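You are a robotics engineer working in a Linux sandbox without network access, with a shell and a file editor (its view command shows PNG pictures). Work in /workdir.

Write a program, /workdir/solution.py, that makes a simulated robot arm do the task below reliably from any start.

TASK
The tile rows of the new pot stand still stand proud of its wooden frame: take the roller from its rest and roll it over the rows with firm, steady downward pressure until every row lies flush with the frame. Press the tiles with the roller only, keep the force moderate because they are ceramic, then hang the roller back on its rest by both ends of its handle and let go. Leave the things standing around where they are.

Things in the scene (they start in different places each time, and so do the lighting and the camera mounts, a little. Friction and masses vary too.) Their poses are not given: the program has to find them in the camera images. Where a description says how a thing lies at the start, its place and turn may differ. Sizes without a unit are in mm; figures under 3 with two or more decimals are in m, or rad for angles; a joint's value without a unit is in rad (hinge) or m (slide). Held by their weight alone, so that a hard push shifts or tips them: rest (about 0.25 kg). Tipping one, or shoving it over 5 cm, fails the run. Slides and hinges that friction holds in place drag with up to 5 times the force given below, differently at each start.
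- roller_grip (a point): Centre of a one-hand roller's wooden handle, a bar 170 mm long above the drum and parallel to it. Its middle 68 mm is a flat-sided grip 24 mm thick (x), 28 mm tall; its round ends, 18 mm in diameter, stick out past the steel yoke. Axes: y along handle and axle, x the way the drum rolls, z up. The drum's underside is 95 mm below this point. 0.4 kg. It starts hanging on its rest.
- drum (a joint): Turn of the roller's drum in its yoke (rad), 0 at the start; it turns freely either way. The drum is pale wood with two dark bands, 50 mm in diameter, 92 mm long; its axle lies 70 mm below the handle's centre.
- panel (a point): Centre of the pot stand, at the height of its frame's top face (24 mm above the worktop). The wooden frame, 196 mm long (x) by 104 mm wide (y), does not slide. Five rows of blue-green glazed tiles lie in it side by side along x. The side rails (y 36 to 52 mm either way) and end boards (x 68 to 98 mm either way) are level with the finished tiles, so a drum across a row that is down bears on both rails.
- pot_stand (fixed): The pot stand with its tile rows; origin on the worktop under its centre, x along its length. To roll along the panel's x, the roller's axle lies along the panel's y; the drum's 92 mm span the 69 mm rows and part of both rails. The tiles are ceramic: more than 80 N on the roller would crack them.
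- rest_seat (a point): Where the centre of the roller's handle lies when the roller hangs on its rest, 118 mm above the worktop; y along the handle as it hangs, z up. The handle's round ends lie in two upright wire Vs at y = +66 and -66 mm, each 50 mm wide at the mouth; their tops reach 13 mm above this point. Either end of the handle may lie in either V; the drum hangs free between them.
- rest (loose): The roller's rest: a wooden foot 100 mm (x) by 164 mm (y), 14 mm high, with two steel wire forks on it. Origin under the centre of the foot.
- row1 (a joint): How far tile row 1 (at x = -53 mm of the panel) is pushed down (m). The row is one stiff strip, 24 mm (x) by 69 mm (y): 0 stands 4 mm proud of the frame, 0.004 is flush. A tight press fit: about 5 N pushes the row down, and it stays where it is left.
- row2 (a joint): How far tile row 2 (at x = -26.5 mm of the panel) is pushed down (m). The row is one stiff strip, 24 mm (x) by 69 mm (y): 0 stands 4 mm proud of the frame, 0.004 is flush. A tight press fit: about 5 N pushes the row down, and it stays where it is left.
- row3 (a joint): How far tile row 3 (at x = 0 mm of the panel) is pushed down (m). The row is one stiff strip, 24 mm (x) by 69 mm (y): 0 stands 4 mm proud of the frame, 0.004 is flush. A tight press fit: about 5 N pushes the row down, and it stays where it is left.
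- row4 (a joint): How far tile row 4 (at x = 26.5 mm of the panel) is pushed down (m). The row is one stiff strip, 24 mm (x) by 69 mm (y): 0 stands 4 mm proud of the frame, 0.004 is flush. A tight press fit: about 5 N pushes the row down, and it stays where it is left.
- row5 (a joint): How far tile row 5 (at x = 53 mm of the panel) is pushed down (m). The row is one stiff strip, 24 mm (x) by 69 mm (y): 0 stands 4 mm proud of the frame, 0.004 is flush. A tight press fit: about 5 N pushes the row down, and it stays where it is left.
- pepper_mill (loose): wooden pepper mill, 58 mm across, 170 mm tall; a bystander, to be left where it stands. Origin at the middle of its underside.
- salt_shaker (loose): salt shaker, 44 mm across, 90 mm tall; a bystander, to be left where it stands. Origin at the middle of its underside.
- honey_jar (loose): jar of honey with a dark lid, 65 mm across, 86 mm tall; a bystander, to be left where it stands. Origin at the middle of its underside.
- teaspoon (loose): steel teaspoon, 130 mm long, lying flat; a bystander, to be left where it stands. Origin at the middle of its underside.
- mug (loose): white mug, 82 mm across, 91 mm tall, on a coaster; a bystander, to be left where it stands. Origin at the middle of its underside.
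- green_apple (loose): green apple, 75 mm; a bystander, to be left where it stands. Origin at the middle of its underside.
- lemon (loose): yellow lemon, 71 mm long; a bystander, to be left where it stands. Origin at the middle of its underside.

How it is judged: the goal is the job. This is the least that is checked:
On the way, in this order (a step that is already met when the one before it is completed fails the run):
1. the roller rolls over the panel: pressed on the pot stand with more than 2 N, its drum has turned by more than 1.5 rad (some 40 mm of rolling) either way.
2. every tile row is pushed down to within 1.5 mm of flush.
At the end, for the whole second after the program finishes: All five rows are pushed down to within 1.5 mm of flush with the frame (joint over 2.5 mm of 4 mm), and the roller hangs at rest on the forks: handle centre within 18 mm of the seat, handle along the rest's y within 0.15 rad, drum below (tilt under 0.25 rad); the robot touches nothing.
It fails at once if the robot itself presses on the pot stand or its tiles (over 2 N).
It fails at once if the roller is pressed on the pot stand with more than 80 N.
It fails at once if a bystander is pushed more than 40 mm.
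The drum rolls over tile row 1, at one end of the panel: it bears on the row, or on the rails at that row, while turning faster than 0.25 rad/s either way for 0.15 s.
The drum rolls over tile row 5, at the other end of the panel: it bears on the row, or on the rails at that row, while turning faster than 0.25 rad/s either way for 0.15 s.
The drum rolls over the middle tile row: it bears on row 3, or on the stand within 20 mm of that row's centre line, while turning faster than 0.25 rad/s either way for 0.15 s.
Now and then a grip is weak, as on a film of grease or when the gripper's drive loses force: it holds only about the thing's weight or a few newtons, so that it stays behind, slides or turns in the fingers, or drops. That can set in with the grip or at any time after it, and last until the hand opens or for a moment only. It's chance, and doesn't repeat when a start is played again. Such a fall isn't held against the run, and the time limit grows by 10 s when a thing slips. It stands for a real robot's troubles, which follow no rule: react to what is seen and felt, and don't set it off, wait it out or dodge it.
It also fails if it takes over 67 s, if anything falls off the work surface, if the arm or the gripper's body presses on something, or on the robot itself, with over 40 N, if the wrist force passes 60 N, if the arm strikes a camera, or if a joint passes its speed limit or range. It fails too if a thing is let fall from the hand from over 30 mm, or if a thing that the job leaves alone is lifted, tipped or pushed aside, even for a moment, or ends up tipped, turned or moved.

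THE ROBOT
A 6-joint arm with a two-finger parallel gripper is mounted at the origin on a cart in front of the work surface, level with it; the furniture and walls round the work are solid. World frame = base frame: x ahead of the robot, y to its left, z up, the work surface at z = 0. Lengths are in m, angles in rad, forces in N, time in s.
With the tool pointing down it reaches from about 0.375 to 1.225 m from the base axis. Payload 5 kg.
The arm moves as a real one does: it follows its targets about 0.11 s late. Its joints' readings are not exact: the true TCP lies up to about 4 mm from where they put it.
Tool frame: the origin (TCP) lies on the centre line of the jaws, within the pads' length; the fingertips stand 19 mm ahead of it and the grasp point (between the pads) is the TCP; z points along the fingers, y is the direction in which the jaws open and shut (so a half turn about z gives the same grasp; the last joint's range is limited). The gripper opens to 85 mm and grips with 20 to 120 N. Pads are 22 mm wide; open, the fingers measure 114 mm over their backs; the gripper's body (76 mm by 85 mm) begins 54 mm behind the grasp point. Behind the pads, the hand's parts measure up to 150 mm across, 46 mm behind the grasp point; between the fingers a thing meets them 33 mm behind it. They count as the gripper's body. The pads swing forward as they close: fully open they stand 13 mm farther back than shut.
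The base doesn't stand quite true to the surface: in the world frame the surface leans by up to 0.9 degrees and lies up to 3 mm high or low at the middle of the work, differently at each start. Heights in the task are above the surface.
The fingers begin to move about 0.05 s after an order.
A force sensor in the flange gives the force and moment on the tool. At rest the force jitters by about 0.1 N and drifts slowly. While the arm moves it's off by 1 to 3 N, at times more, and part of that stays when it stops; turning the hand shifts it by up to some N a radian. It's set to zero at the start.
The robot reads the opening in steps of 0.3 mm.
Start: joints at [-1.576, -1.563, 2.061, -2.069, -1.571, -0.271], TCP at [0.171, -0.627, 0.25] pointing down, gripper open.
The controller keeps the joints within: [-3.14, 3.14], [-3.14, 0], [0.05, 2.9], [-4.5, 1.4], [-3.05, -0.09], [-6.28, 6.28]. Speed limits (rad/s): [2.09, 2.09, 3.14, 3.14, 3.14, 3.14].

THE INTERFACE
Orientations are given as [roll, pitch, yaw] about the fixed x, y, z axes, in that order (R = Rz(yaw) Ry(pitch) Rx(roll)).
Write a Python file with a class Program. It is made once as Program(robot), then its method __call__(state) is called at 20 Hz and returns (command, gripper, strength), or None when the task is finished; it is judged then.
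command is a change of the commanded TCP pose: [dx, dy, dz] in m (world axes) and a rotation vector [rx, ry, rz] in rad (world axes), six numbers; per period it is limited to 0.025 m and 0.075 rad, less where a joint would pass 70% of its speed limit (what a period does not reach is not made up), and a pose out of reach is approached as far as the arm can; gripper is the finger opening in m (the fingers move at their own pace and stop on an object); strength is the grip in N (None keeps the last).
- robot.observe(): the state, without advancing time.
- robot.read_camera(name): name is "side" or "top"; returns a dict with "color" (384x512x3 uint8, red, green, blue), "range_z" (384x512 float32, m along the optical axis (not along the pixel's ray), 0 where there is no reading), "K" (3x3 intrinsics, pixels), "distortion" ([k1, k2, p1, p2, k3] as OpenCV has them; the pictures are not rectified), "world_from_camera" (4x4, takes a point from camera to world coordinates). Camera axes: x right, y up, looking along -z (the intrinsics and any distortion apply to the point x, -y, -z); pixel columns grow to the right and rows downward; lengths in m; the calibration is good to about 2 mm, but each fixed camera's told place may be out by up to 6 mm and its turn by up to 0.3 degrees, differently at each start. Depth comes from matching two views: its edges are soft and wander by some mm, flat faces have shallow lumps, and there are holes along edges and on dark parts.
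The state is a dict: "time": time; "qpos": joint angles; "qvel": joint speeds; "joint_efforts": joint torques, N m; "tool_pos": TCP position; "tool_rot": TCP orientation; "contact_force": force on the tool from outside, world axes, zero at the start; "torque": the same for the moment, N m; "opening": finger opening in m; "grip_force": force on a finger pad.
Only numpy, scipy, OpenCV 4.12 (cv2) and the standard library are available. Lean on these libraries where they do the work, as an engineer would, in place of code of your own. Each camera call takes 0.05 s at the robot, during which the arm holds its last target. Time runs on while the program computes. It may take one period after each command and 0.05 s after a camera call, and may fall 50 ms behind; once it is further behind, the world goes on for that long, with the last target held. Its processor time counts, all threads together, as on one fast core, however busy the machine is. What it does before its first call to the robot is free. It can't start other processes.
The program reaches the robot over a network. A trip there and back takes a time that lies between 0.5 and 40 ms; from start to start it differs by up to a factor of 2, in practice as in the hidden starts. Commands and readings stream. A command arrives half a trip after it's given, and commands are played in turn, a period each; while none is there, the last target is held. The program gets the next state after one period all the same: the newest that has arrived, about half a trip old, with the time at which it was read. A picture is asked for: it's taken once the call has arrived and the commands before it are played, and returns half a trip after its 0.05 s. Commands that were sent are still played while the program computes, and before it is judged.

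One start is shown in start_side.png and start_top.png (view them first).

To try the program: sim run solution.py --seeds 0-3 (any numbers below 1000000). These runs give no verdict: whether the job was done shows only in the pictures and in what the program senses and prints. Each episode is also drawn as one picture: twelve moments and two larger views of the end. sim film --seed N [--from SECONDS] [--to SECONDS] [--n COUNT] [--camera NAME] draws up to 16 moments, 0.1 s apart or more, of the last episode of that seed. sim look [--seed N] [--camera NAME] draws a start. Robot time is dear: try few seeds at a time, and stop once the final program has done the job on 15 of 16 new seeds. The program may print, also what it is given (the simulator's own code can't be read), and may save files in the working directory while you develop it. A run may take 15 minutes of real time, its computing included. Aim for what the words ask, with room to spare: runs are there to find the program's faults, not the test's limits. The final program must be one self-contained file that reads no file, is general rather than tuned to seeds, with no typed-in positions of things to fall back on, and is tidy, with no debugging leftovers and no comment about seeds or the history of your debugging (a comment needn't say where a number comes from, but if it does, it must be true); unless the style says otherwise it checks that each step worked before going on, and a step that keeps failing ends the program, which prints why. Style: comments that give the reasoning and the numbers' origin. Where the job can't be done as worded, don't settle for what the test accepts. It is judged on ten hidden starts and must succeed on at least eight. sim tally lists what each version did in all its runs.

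View /workdir/start_side.png

View /workdir/start_top.png

```bash
cd /workdir; ls -la; sim --help; sim run --help; sim look --help; sim film --help; nproc; python3 -c "import matplotlib"
```

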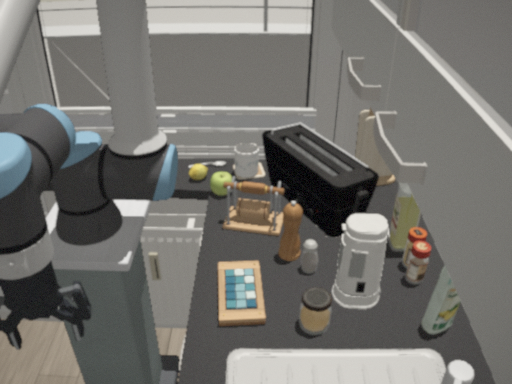

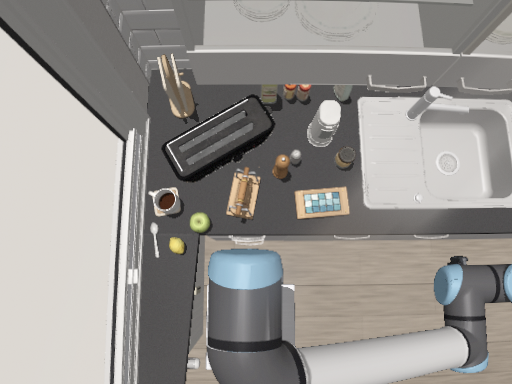

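```text
total 532
drwxr-xr-x  3 agent agent   4096 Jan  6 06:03 .
drwxr-xr-x 23 root  root    4096 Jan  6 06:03 ..
drwxr-xr-x  2 agent agent   4096 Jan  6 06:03 pics
-rw-r--r--  1 agent agent 291298 Jan  1  1970 start_side.png
-rw-r--r--  1 agent agent 233547 Jan  1  1970 start_top.png
usage: sim [-h] {run,look,film,tally} ...

positional arguments:
  {run,look,film,tally}

options:
  -h, --help            show this help message and exit
usage: sim run [-h] [--seeds SEEDS] [--film] program

positional arguments:
  program

options:
  -h, --help     show this help message and exit
  --seeds SEEDS
  --film
usage: sim look [-h] [--seed SEED] [--camera CAMERA]

options:
  -h, --help       show this help message and exit
  --seed SEED
  --camera CAMERA
usage: sim film [-h] [--seed SEED] [--from START] [--to STOP] [--n N]
                [--camera CAMERA]

options:
  -h, --help       show this help message and exit
  --seed SEED
  --from START
  --to STOP
  --n N
  --camera CAMERA
4
Traceback (most recent call last):
  File "<string>", line 1, in <module>
    import matplotlib
ModuleNotFoundError: No module named 'matplotlib'
```

```bash
cd /workdir; mkdir -p data; cat > grab.py <<'E'
import numpy as np, pickle, os, time
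class Program:
    def __init__(s, robot): s.r=robot
    def __call__(s, st):
        d={'st':st}
        for n in ('top','side'):
            d[n]=[s.r.read_camera(n) for _ in range(3)]
        k=len(os.listdir('data'))
        fn='data/%d.pkl'%(time.time()*1000)
        pickle.dump(d,open(fn,'wb'))
        print(fn,st)
        for n in ('top','side'): print(d[n][0]['K'],d[n][0]['distortion'],d[n][0]['world_from_camera'])
        return None
E
sim run grab.py --seeds 0-7; ls data pics
```

```text
seed 0: ran (1.72 s)
  peaks (forces smoothed over 0.04 s; joint_speed as a share of its limit): {'wrist_N': 0.04, 'joint_speed': 0.0}
  printed:
    data/1799215466933.pkl {'time': 0.0, 'qpos': array([-1.5760055 , -1.56330289,  2.06121056, -2.06879805, -1.57080057,
           -0.27101444]), 'qvel': array([ 6.23425475e-04,  6.47305243e-05, -1.60778003e-03,  1.15535420e-04,
           -1.06703804e-03, -2.48144370e-04]), 'joint_efforts': array([-2.47306613e-01, -4.15478246e+01, -4.16385501e+01, -4.14989759e+00,
           -6.68235899e-03,  2.21711442e-03]), 'tool_pos': array([ 0.17073405, -0.62718813,  0.25034116]), 'tool_rot': array([ 3.14156338e+00, -8.94802040e-05, -1.30499106e+00]), 'contact_force': array([0., 0., 0.]), 'torque': array([-3.11766288e-05, -4.38665128e-04,  2.65353098e-04]), 'grip_force': 0.0, 'opening': 0.085408}
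    [[376.39560233   0.         255.15787116]
     [  0.         376.39560233 190.16507234]
     [  0.           0.           1.        ]] [-0.08843497  0.          0.          0.          0.        ] [[-4.70154893e-03  9.80124324e-01 -1.98328530e-01  2.26730306e-01]
     [-9.99962101e-01 -6.06131224e-03 -6.24957393e-03 -1.24550523e-03]
     [-7.32749057e-03  1.98291631e-01  9.80115675e-01  1.38675380e+00]
     [ 0.00000000e+00  0.00000000e+00  0.00000000e+00  1.00000000e+00]]
    [[483.22823808   0.         252.14919518]
     [  0.         483.22823808 192.7257795 ]
     [  0.           0.           1.        ]] [-0.13584059  0.          0.          0.          0.        ] [[ 0.99975582  0.02186068  0.00322576  0.4717777 ]
     [-0.00926946  0.54740139 -0.83681886 -1.11110042]
     [-0.02005922  0.83658462  0.54747036  0.81524833]
     [ 0.          0.          0.          1.        ]]
seed 1: ran (1.73 s)
  peaks (forces smoothed over 0.04 s; joint_speed as a share of its limit): {'wrist_N': 0.04, 'joint_speed': 0.0}
  printed:
    data/1799215466374.pkl {'time': 0.0, 'qpos': array([-1.57599877, -1.56329672,  2.06120116, -2.06880473, -1.57079866,
           -0.27099675]), 'qvel': array([ 4.58389091e-05,  7.91276473e-05, -1.02247599e-03,  3.76461504e-04,
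            1.16280276e-03,  7.59802557e-04]), 'joint_efforts': array([ 5.75968295e-01, -4.22427860e+01, -4.14267211e+01, -4.13009905e+00,
            2.41311967e-02,  5.07361349e-03]), 'tool_pos': array([ 0.17073875, -0.62719433,  0.25034394]), 'tool_rot': array([ 3.14156257e+00, -9.95494283e-05, -1.30500202e+00]), 'contact_force': array([0., 0., 0.]), 'torque': array([0.00508438, 0.00338939, 0.00191585]), 'grip_force': 0.0, 'opening': 0.085408}
    [[376.39560233   0.         255.15787116]
     [  0.         376.39560233 190.16507234]
     [  0.           0.           1.        ]] [-0.08843497  0.          0.          0.          0.        ] [[-1.89783316e-02  9.86564807e-01 -1.62264302e-01  2.43296960e-01]
     [-9.99809797e-01 -1.79971027e-02  7.51498443e-03  7.75373538e-04]
     [ 4.49373185e-03  1.62376061e-01  9.86718714e-01  1.38229763e+00]
     [ 0.00000000e+00  0.00000000e+00  0.00000000e+00  1.00000000e+00]]
    [[483.22823808   0.         252.14919518]
     [  0.         483.22823808 192.7257795 ]
     [  0.           0.           1.        ]] [-0.13584059  0.          0.          0.          0.        ] [[ 0.9996891   0.01148513  0.02213124  0.49965358]
     [ 0.01133077  0.5813973  -0.8135409  -1.09856847]
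     [-0.02221067  0.81353874  0.58108641  0.84549925]
     [ 0.          0.          0.          1.        ]]
seed 2: ran (1.7 s)
  peaks (forces smoothed over 0.04 s; joint_speed as a share of its limit): {'wrist_N': 0.05, 'joint_speed': 0.0}
  printed:
    data/1799215475315.pkl {'time': 0.0, 'qpos': array([-1.57598973, -1.56329648,  2.06120539, -2.06879849, -1.57080593,
           -0.27099126]), 'qvel': array([-3.38097454e-04, -2.96981027e-04,  6.06012427e-04,  6.50599704e-05,
            4.24515283e-04, -6.80275446e-04]), 'joint_efforts': array([-4.39875739e-01, -4.14031802e+01, -4.16850281e+01, -4.15416703e+00,
           -1.22284011e-02, -3.88704923e-03]), 'tool_pos': array([ 0.17074247, -0.62718881,  0.25034042]), 'tool_rot': array([ 3.14155843e+00, -8.72895847e-05, -1.30499847e+00]), 'contact_force': array([0., 0., 0.]), 'torque': array([-7.80509750e-05,  7.38649081e-04,  5.57010436e-04]), 'grip_force': 0.0, 'opening': 0.085408}
    [[376.39560233   0.         255.15787116]
     [  0.         376.39560233 190.16507234]
     [  0.           0.           1.        ]] [-0.08843497  0.          0.          0.          0.        ] [[-0.02889845  0.98011626 -0.19630844  0.2087032 ]
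     [-0.99940347 -0.03204583 -0.01287477 -0.02253289]
     [-0.01890964  0.19581928  0.98045767  1.40692162]
     [ 0.          0.          0.          1.        ]]
    [[483.22823808   0.         252.14919518]
     [  0.         483.22823808 192.7257795 ]
     [  0.           0.           1.        ]] [-0.13584059  0.          0.          0.          0.        ] [[ 0.99993846  0.01034518  0.00400759  0.49202574]
     [-0.00222089  0.54057235 -0.8412946  -1.11299538]
     [-0.01086974  0.84123392  0.54056206  0.82802206]
     [ 0.          0.          0.          1.        ]]
seed 3: ran (1.77 s)
  peaks (forces smoothed over 0.04 s; joint_speed as a share of its limit): {'wrist_N': 0.04, 'joint_speed': 0.0}
  printed:
    data/1799215466749.pkl {'time': 0.0, 'qpos': array([-1.57599635, -1.56329771,  2.06119871, -2.06879927, -1.57078967,
           -0.27100014]), 'qvel': array([-2.18617888e-04,  3.84212685e-04, -6.03662093e-05,  5.13398124e-04,
            9.98754407e-05, -4.23926154e-04]), 'joint_efforts': array([-7.61917945e-01, -4.18552979e+01, -4.15498242e+01, -4.13575902e+00,
           -3.48450127e-02, -9.31277553e-04]), 'tool_pos': array([ 0.17074271, -0.62719372,  0.25034543]), 'tool_rot': array([ 3.14157177e+00, -1.00009770e-04, -1.30499621e+00]), 'contact_force': array([0., 0., 0.]), 'torque': array([-0.00400265,  0.00062692,  0.00305132]), 'grip_force': 0.0, 'opening': 0.085408}
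    [[376.39560233   0.         255.15787116]
     [  0.         376.39560233 190.16507234]
     [  0.           0.           1.        ]] [-0.08843497  0.          0.          0.          0.        ] [[-0.01219511  0.98051333 -0.19607369  0.20682003]
     [-0.99988014 -0.0138283  -0.00696257 -0.01435606]
     [-0.00953825  0.19596528  0.98056445  1.39696649]
     [ 0.          0.          0.          1.        ]]
    [[483.22823808   0.         252.14919518]
     [  0.         483.22823808 192.7257795 ]
     [  0.           0.           1.        ]] [-0.13584059  0.          0.          0.          0.        ] [[ 0.99925634 -0.03415666 -0.01789129  0.45878192]
     [ 0.00432875  0.56044104 -0.82818301 -1.11036898]
     [ 0.03831498  0.82748967  0.56017212  0.82944437]
     [ 0.          0.          0.          1.        ]]
seed 4: ran (1.74 s)
  peaks (forces smoothed over 0.04 s; joint_speed as a share of its limit): {'wrist_N': 0.03, 'joint_speed': 0.0}
  printed:
    data/1799215499688.pkl {'time': 0.0, 'qpos': array([-1.57599731, -1.56329642,  2.06120343, -2.0687938 , -1.57079724,
           -0.27100062]), 'qvel': array([-9.07618149e-05,  1.80163391e-04,  1.73112564e-04, -5.69655113e-04,
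            5.24672631e-05,  1.03464851e-04]), 'joint_efforts': array([ 4.79325592e-01, -4.23891933e+01, -4.13922133e+01, -4.12546048e+00,
            6.18686390e-03, -2.95077446e-03]), 'tool_pos': array([ 0.17074007, -0.62718991,  0.25034103]), 'tool_rot': array([ 3.14156756e+00, -8.69111957e-05, -1.30499670e+00]), 'contact_force': array([0., 0., 0.]), 'torque': array([ 0.00071004, -0.00132801,  0.00621443]), 'grip_force': 0.0, 'opening': 0.085408}
    [[376.39560233   0.         255.15787116]
     [  0.         376.39560233 190.16507234]
     [  0.           0.           1.        ]] [-0.08843497  0.          0.          0.          0.        ] [[-0.07432703  0.9786553  -0.19159671  0.24048027]
     [-0.99723086 -0.07341811  0.0118488   0.00149499]
     [-0.00247078  0.19194684  0.98140221  1.38112407]
     [ 0.          0.          0.          1.        ]]
    [[483.22823808   0.         252.14919518]
     [  0.         483.22823808 192.7257795 ]
     [  0.           0.           1.        ]] [-0.13584059  0.          0.          0.          0.        ] [[ 0.99992641 -0.01206671  0.0012503   0.48565359]
     [ 0.00788156  0.56783098 -0.82310744 -1.09574598]
     [ 0.00922223  0.82305673  0.5678843   0.85133661]
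     [ 0.          0.          0.          1.        ]]
seed 5: ran (1.72 s)
  peaks (forces smoothed over 0.04 s; joint_speed as a share of its limit): {'wrist_N': 0.03, 'joint_speed': 0.0}
  printed:
    data/1799215499559.pkl {'time': 0.0, 'qpos': array([-1.57599576, -1.56330355,  2.06120187, -2.06880983, -1.57079593,
           -0.271009  ]), 'qvel': array([ 3.97204767e-05,  7.42700785e-04, -8.61939679e-04,  2.48671550e-04,
           -5.75774088e-04, -3.71958131e-05]), 'joint_efforts': array([-3.98172972e-01, -4.12325289e+01, -4.17452141e+01, -4.15433079e+00,
           -1.23334990e-02,  2.51413390e-03]), 'tool_pos': array([ 0.17074138, -0.62719434,  0.25034838]), 'tool_rot': array([ 3.14156220e+00, -1.11079189e-04, -1.30498676e+00]), 'contact_force': array([0., 0., 0.]), 'torque': array([-0.00598071, -0.00210348, -0.00051024]), 'grip_force': 0.0, 'opening': 0.085408}
    [[376.39560233   0.         255.15787116]
     [  0.         376.39560233 190.16507234]
     [  0.           0.           1.        ]] [-0.08843497  0.          0.          0.          0.        ] [[-0.03738887  0.97799374 -0.20525669  0.20314907]
     [-0.99916854 -0.03992846 -0.00824333 -0.02008499]
     [-0.01625751  0.20477782  0.97867346  1.40520445]
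     [ 0.          0.          0.          1.        ]]
    [[483.22823808   0.         252.14919518]
     [  0.         483.22823808 192.7257795 ]
     [  0.           0.           1.        ]] [-0.13584059  0.          0.          0.          0.        ] [[ 0.99967908  0.00396907  0.02501967  0.50033088]
     [ 0.01892982  0.53929129 -0.84190651 -1.12006721]
     [-0.01683447  0.84210994  0.53904308  0.81567902]
     [ 0.          0.          0.          1.        ]]
seed 6: ran (1.79 s)
  peaks (forces smoothed over 0.04 s; joint_speed as a share of its limit): {'wrist_N': 0.04, 'joint_speed': 0.0}
  printed:
    data/1799215500263.pkl {'time': 0.0, 'qpos': array([-1.57600607, -1.56330465,  2.06120145, -2.06880227, -1.57080817,
           -0.27099224]), 'qvel': array([-0.00066891,  0.00046016,  0.0004949 , -0.00018168, -0.00046927,
            0.00046087]), 'joint_efforts': array([ 3.83044824e-01, -4.19975153e+01, -4.15076848e+01, -4.13082940e+00,
            2.02064726e-02,  2.32788910e-03]), 'tool_pos': array([ 0.1707316 , -0.62719419,  0.25034843]), 'tool_rot': array([ 3.14155203e+00, -1.01987630e-04, -1.30501383e+00]), 'contact_force': array([0., 0., 0.]), 'torque': array([ 0.00073973, -0.00400239,  0.00275979]), 'grip_force': 0.0, 'opening': 0.085408}
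    [[376.39560233   0.         255.15787116]
     [  0.         376.39560233 190.16507234]
     [  0.           0.           1.        ]] [-0.08843497  0.          0.          0.          0.        ] [[ 0.02351485  0.98350256 -0.17935934  0.22560729]
     [-0.99971799  0.02253801 -0.00748231 -0.02436865]
     [-0.00331647  0.17948471  0.98375517  1.41207106]
     [ 0.          0.          0.          1.        ]]
    [[483.22823808   0.         252.14919518]
     [  0.         483.22823808 192.7257795 ]
     [  0.           0.           1.        ]] [-0.13584059  0.          0.          0.          0.        ] [[ 0.99998669  0.00355714  0.0037365   0.48346497]
     [ 0.00111557  0.55804282 -0.82981141 -1.11152335]
     [-0.00503688  0.82980453  0.55803142  0.84548505]
     [ 0.          0.          0.          1.        ]]
seed 7: ran (1.8 s)
  peaks (forces smoothed over 0.04 s; joint_speed as a share of its limit): {'wrist_N': 0.03, 'joint_speed': 0.0}
  printed:
    data/1799215511216.pkl {'time': 0.0, 'qpos': array([-1.57600358, -1.5632962 ,  2.06120013, -2.06881222, -1.57079712,
           -0.27100688]), 'qvel': array([-3.46482822e-04,  2.93935935e-05, -1.11594127e-04,  3.61329714e-04,
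           -9.35730931e-05, -2.78820201e-04]), 'joint_efforts': array([-6.78282416e-01, -4.12644719e+01, -4.17275142e+01, -4.14481020e+00,
           -2.48819733e-02, -7.49381869e-03]), 'tool_pos': array([ 0.17073614, -0.62719778,  0.25034515]), 'tool_rot': array([ 3.14156192e+00, -1.07659066e-04, -1.30499670e+00]), 'contact_force': array([0., 0., 0.]), 'torque': array([ 0.00471651, -0.00164398, -0.00435477]), 'grip_force': 0.0, 'opening': 0.085408}
    [[376.39560233   0.         255.15787116]
     [  0.         376.39560233 190.16507234]
     [  0.           0.           1.        ]] [-0.08843497  0.          0.          0.          0.        ] [[-0.01564051  0.98179329 -0.18930746  0.21779393]
     [-0.99980075 -0.01300791  0.01514104 -0.00819451]
     [ 0.01240288  0.18950655  0.98180112  1.37586187]
     [ 0.          0.          0.          1.        ]]
    [[483.22823808   0.         252.14919518]
     [  0.         483.22823808 192.7257795 ]
     [  0.           0.           1.        ]] [-0.13584059  0.          0.          0.          0.        ] [[ 9.99559937e-01 -2.96631730e-02  1.69288671e-04  4.67668562e-01]
     [ 1.59115593e-02  5.31337895e-01 -8.47010545e-01 -1.13314018e+00]
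     [ 2.50350709e-02  8.46640501e-01  5.31576060e-01  8.03729712e-01]
     [ 0.00000000e+00  0.00000000e+00  0.00000000e+00  1.00000000e+00]]
8 run
data:
1799215466374.pkl
1799215466749.pkl
1799215466933.pkl
1799215475315.pkl
1799215499559.pkl
1799215499688.pkl
1799215500263.pkl
1799215511216.pkl

pics:
```

```bash
cd /workdir/data; mv 1799215466933.pkl s0.pkl; mv 1799215466374.pkl s1.pkl; mv 1799215475315.pkl s2.pkl; mv 1799215466749.pkl s3.pkl; mv 1799215499688.pkl s4.pkl; mv 1799215499559.pkl s5.pkl; mv 1799215500263.pkl s6.pkl; mv 1799215511216.pkl s7.pkl; cd ..; cat > v.py <<'E'
import numpy as np,pickle,cv2
D=[pickle.load(open(f'data/s{i}.pkl','rb')) for i in range(8)]
def grid(L,n): return np.vstack([np.hstack(L[i:i+n]) for i in range(0,len(L),n)])
cv2.imwrite('a.png',grid([cv2.resize(d['top'][0]['color'][90:270,130:390,::-1],None,fx=2,fy=2,interpolation=cv2.INTER_CUBIC) for d in D],4))
cv2.imwrite('b.png',grid([cv2.resize(d['side'][0]['color'][130:370,160:420,::-1],None,fx=2,fy=2,interpolation=cv2.INTER_CUBIC) for d in D],4))
E
python3 v.py
```

View /workdir/a.png

View /workdir/b.png

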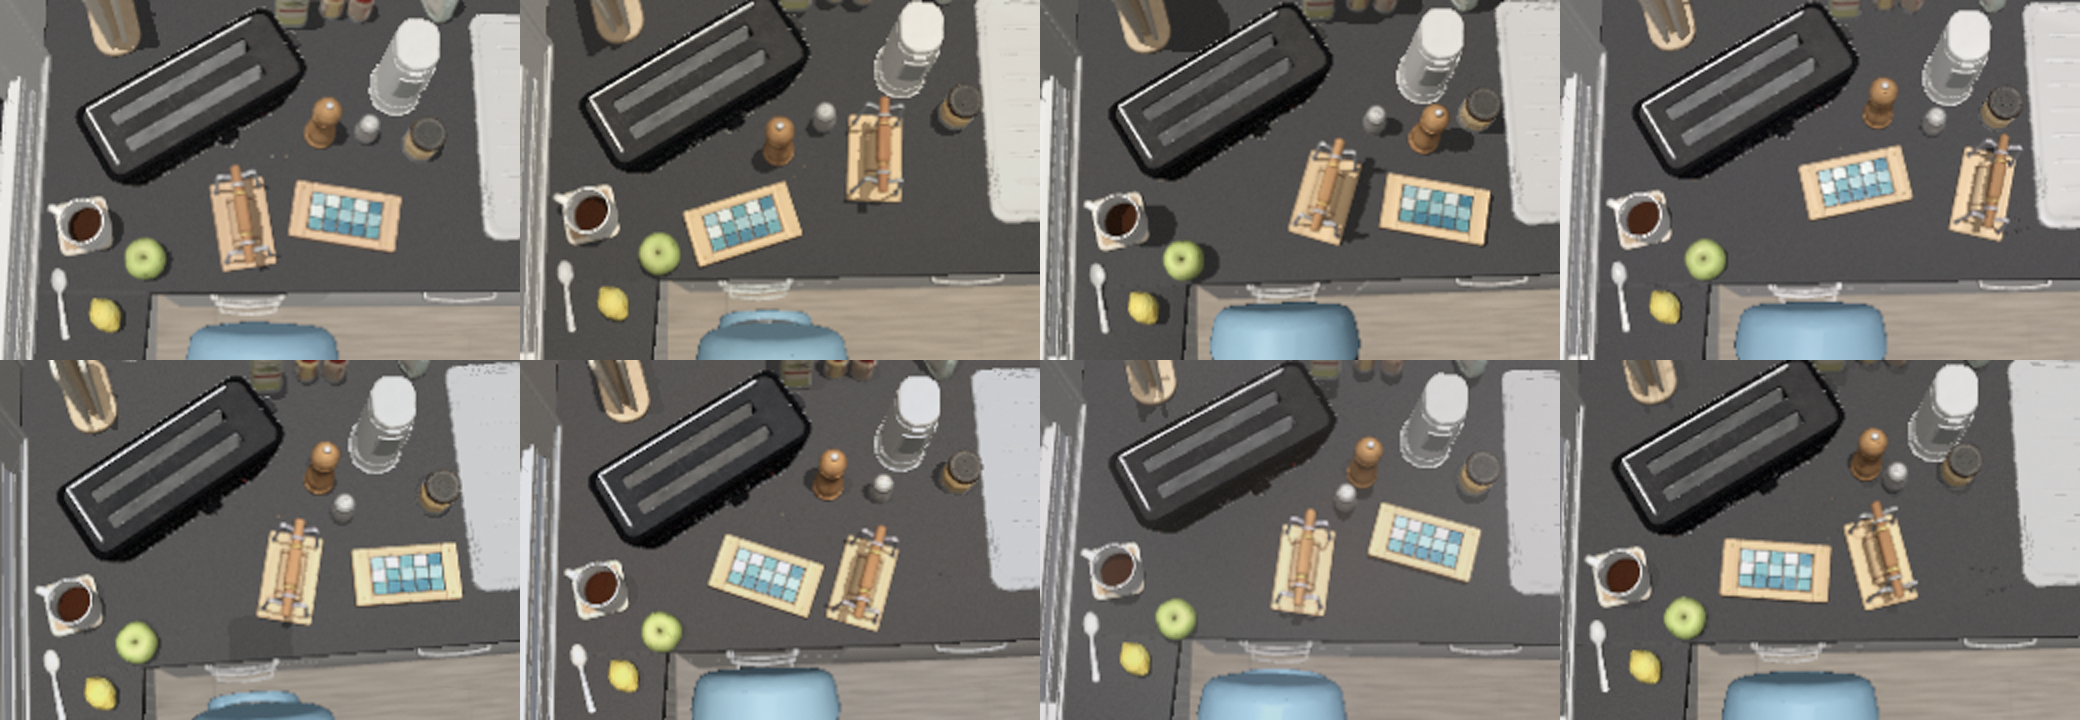

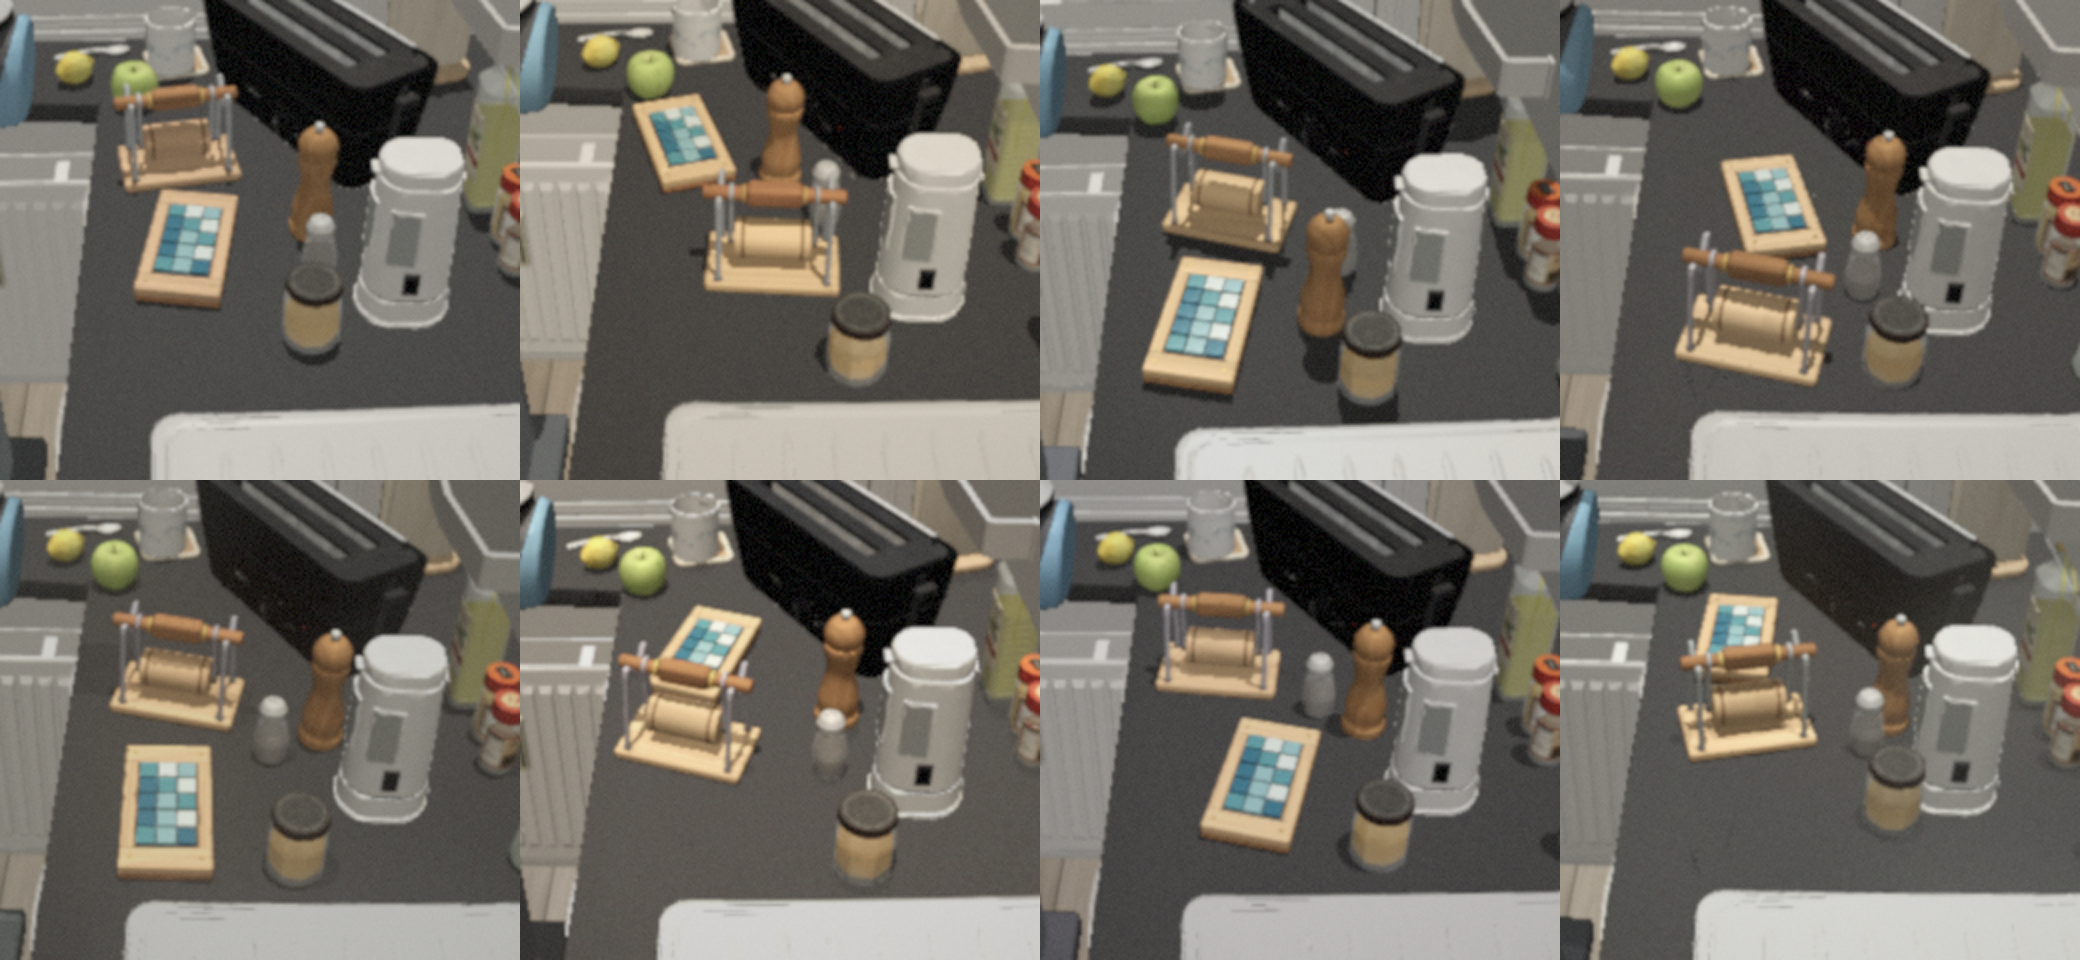

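```bash
cd /workdir; cat > v2.py <<'E'
import numpy as np,pickle,cv2
from v import D,grid
def cloud(c,z=None):
    z=c['range_z'] if z is None else z
    v,u=np.mgrid[:384,:512]
    n=cv2.undistortPoints(np.stack([u,v],-1).reshape(-1,1,2).astype(np.float64),c['K'],c['distortion']).reshape(384,512,2)
    P=np.stack([n[...,0]*z,-n[...,1]*z,-z],-1)
    T=c['world_from_camera']; return P@T[:3,:3].T+T[:3,3]
if __name__=='__main__':
  L=[]
  for i in (0,1,5):
    d=D[i]
    for n,sl in (('top',np.s_[130:250,190:360]),('side',np.s_[170:350,190:445])):
        c=d[n][0];P=cloud(c);h=P[...,2]
        im=cv2.applyColorMap(np.clip((h+.01)/.16*255,0,255).astype(np.uint8),cv2.COLORMAP_TURBO);im[c['range_z']==0]=0
        L+= [cv2.resize(x[sl],(510,360),interpolation=cv2.INTER_NEAREST) for x in (c['color'][...,::-1],im)]
        a,b=d[n][0]['range_z'],d[n][1]['range_z'];m=(a>0)&(b>0)
        print(n,np.median(np.abs(a-b)[sl][m[sl]]),np.std(d[n][0]['color'].astype(float)-d[n][1]['color']))
  cv2.imwrite('a.png',grid(L,4))
  d=D[1]
  cv2.imwrite('b.png',np.hstack([cv2.resize(np.mean([c['color'] for c in d['top']],0).astype(np.uint8)[130:200,275:340,::-1],(845,910),interpolation=cv2.INTER_CUBIC),cv2.resize(np.mean([c['color'] for c in d['side']],0).astype(np.uint8)[200:291,240:335,::-1],(950,910),interpolation=cv2.INTER_CUBIC)]))
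E
python3 v2.py
```

View /workdir/a.png

View /workdir/b.png

```text
top 0.0032684803 0.976775733754679
side 0.0024970174 2.6211117566662727
top 0.0033912659 0.9874566164224285
side 0.002447486 2.595143881134706
top 0.0034573078 1.0018331797845437
side 0.002475381 2.6937023442712635
```

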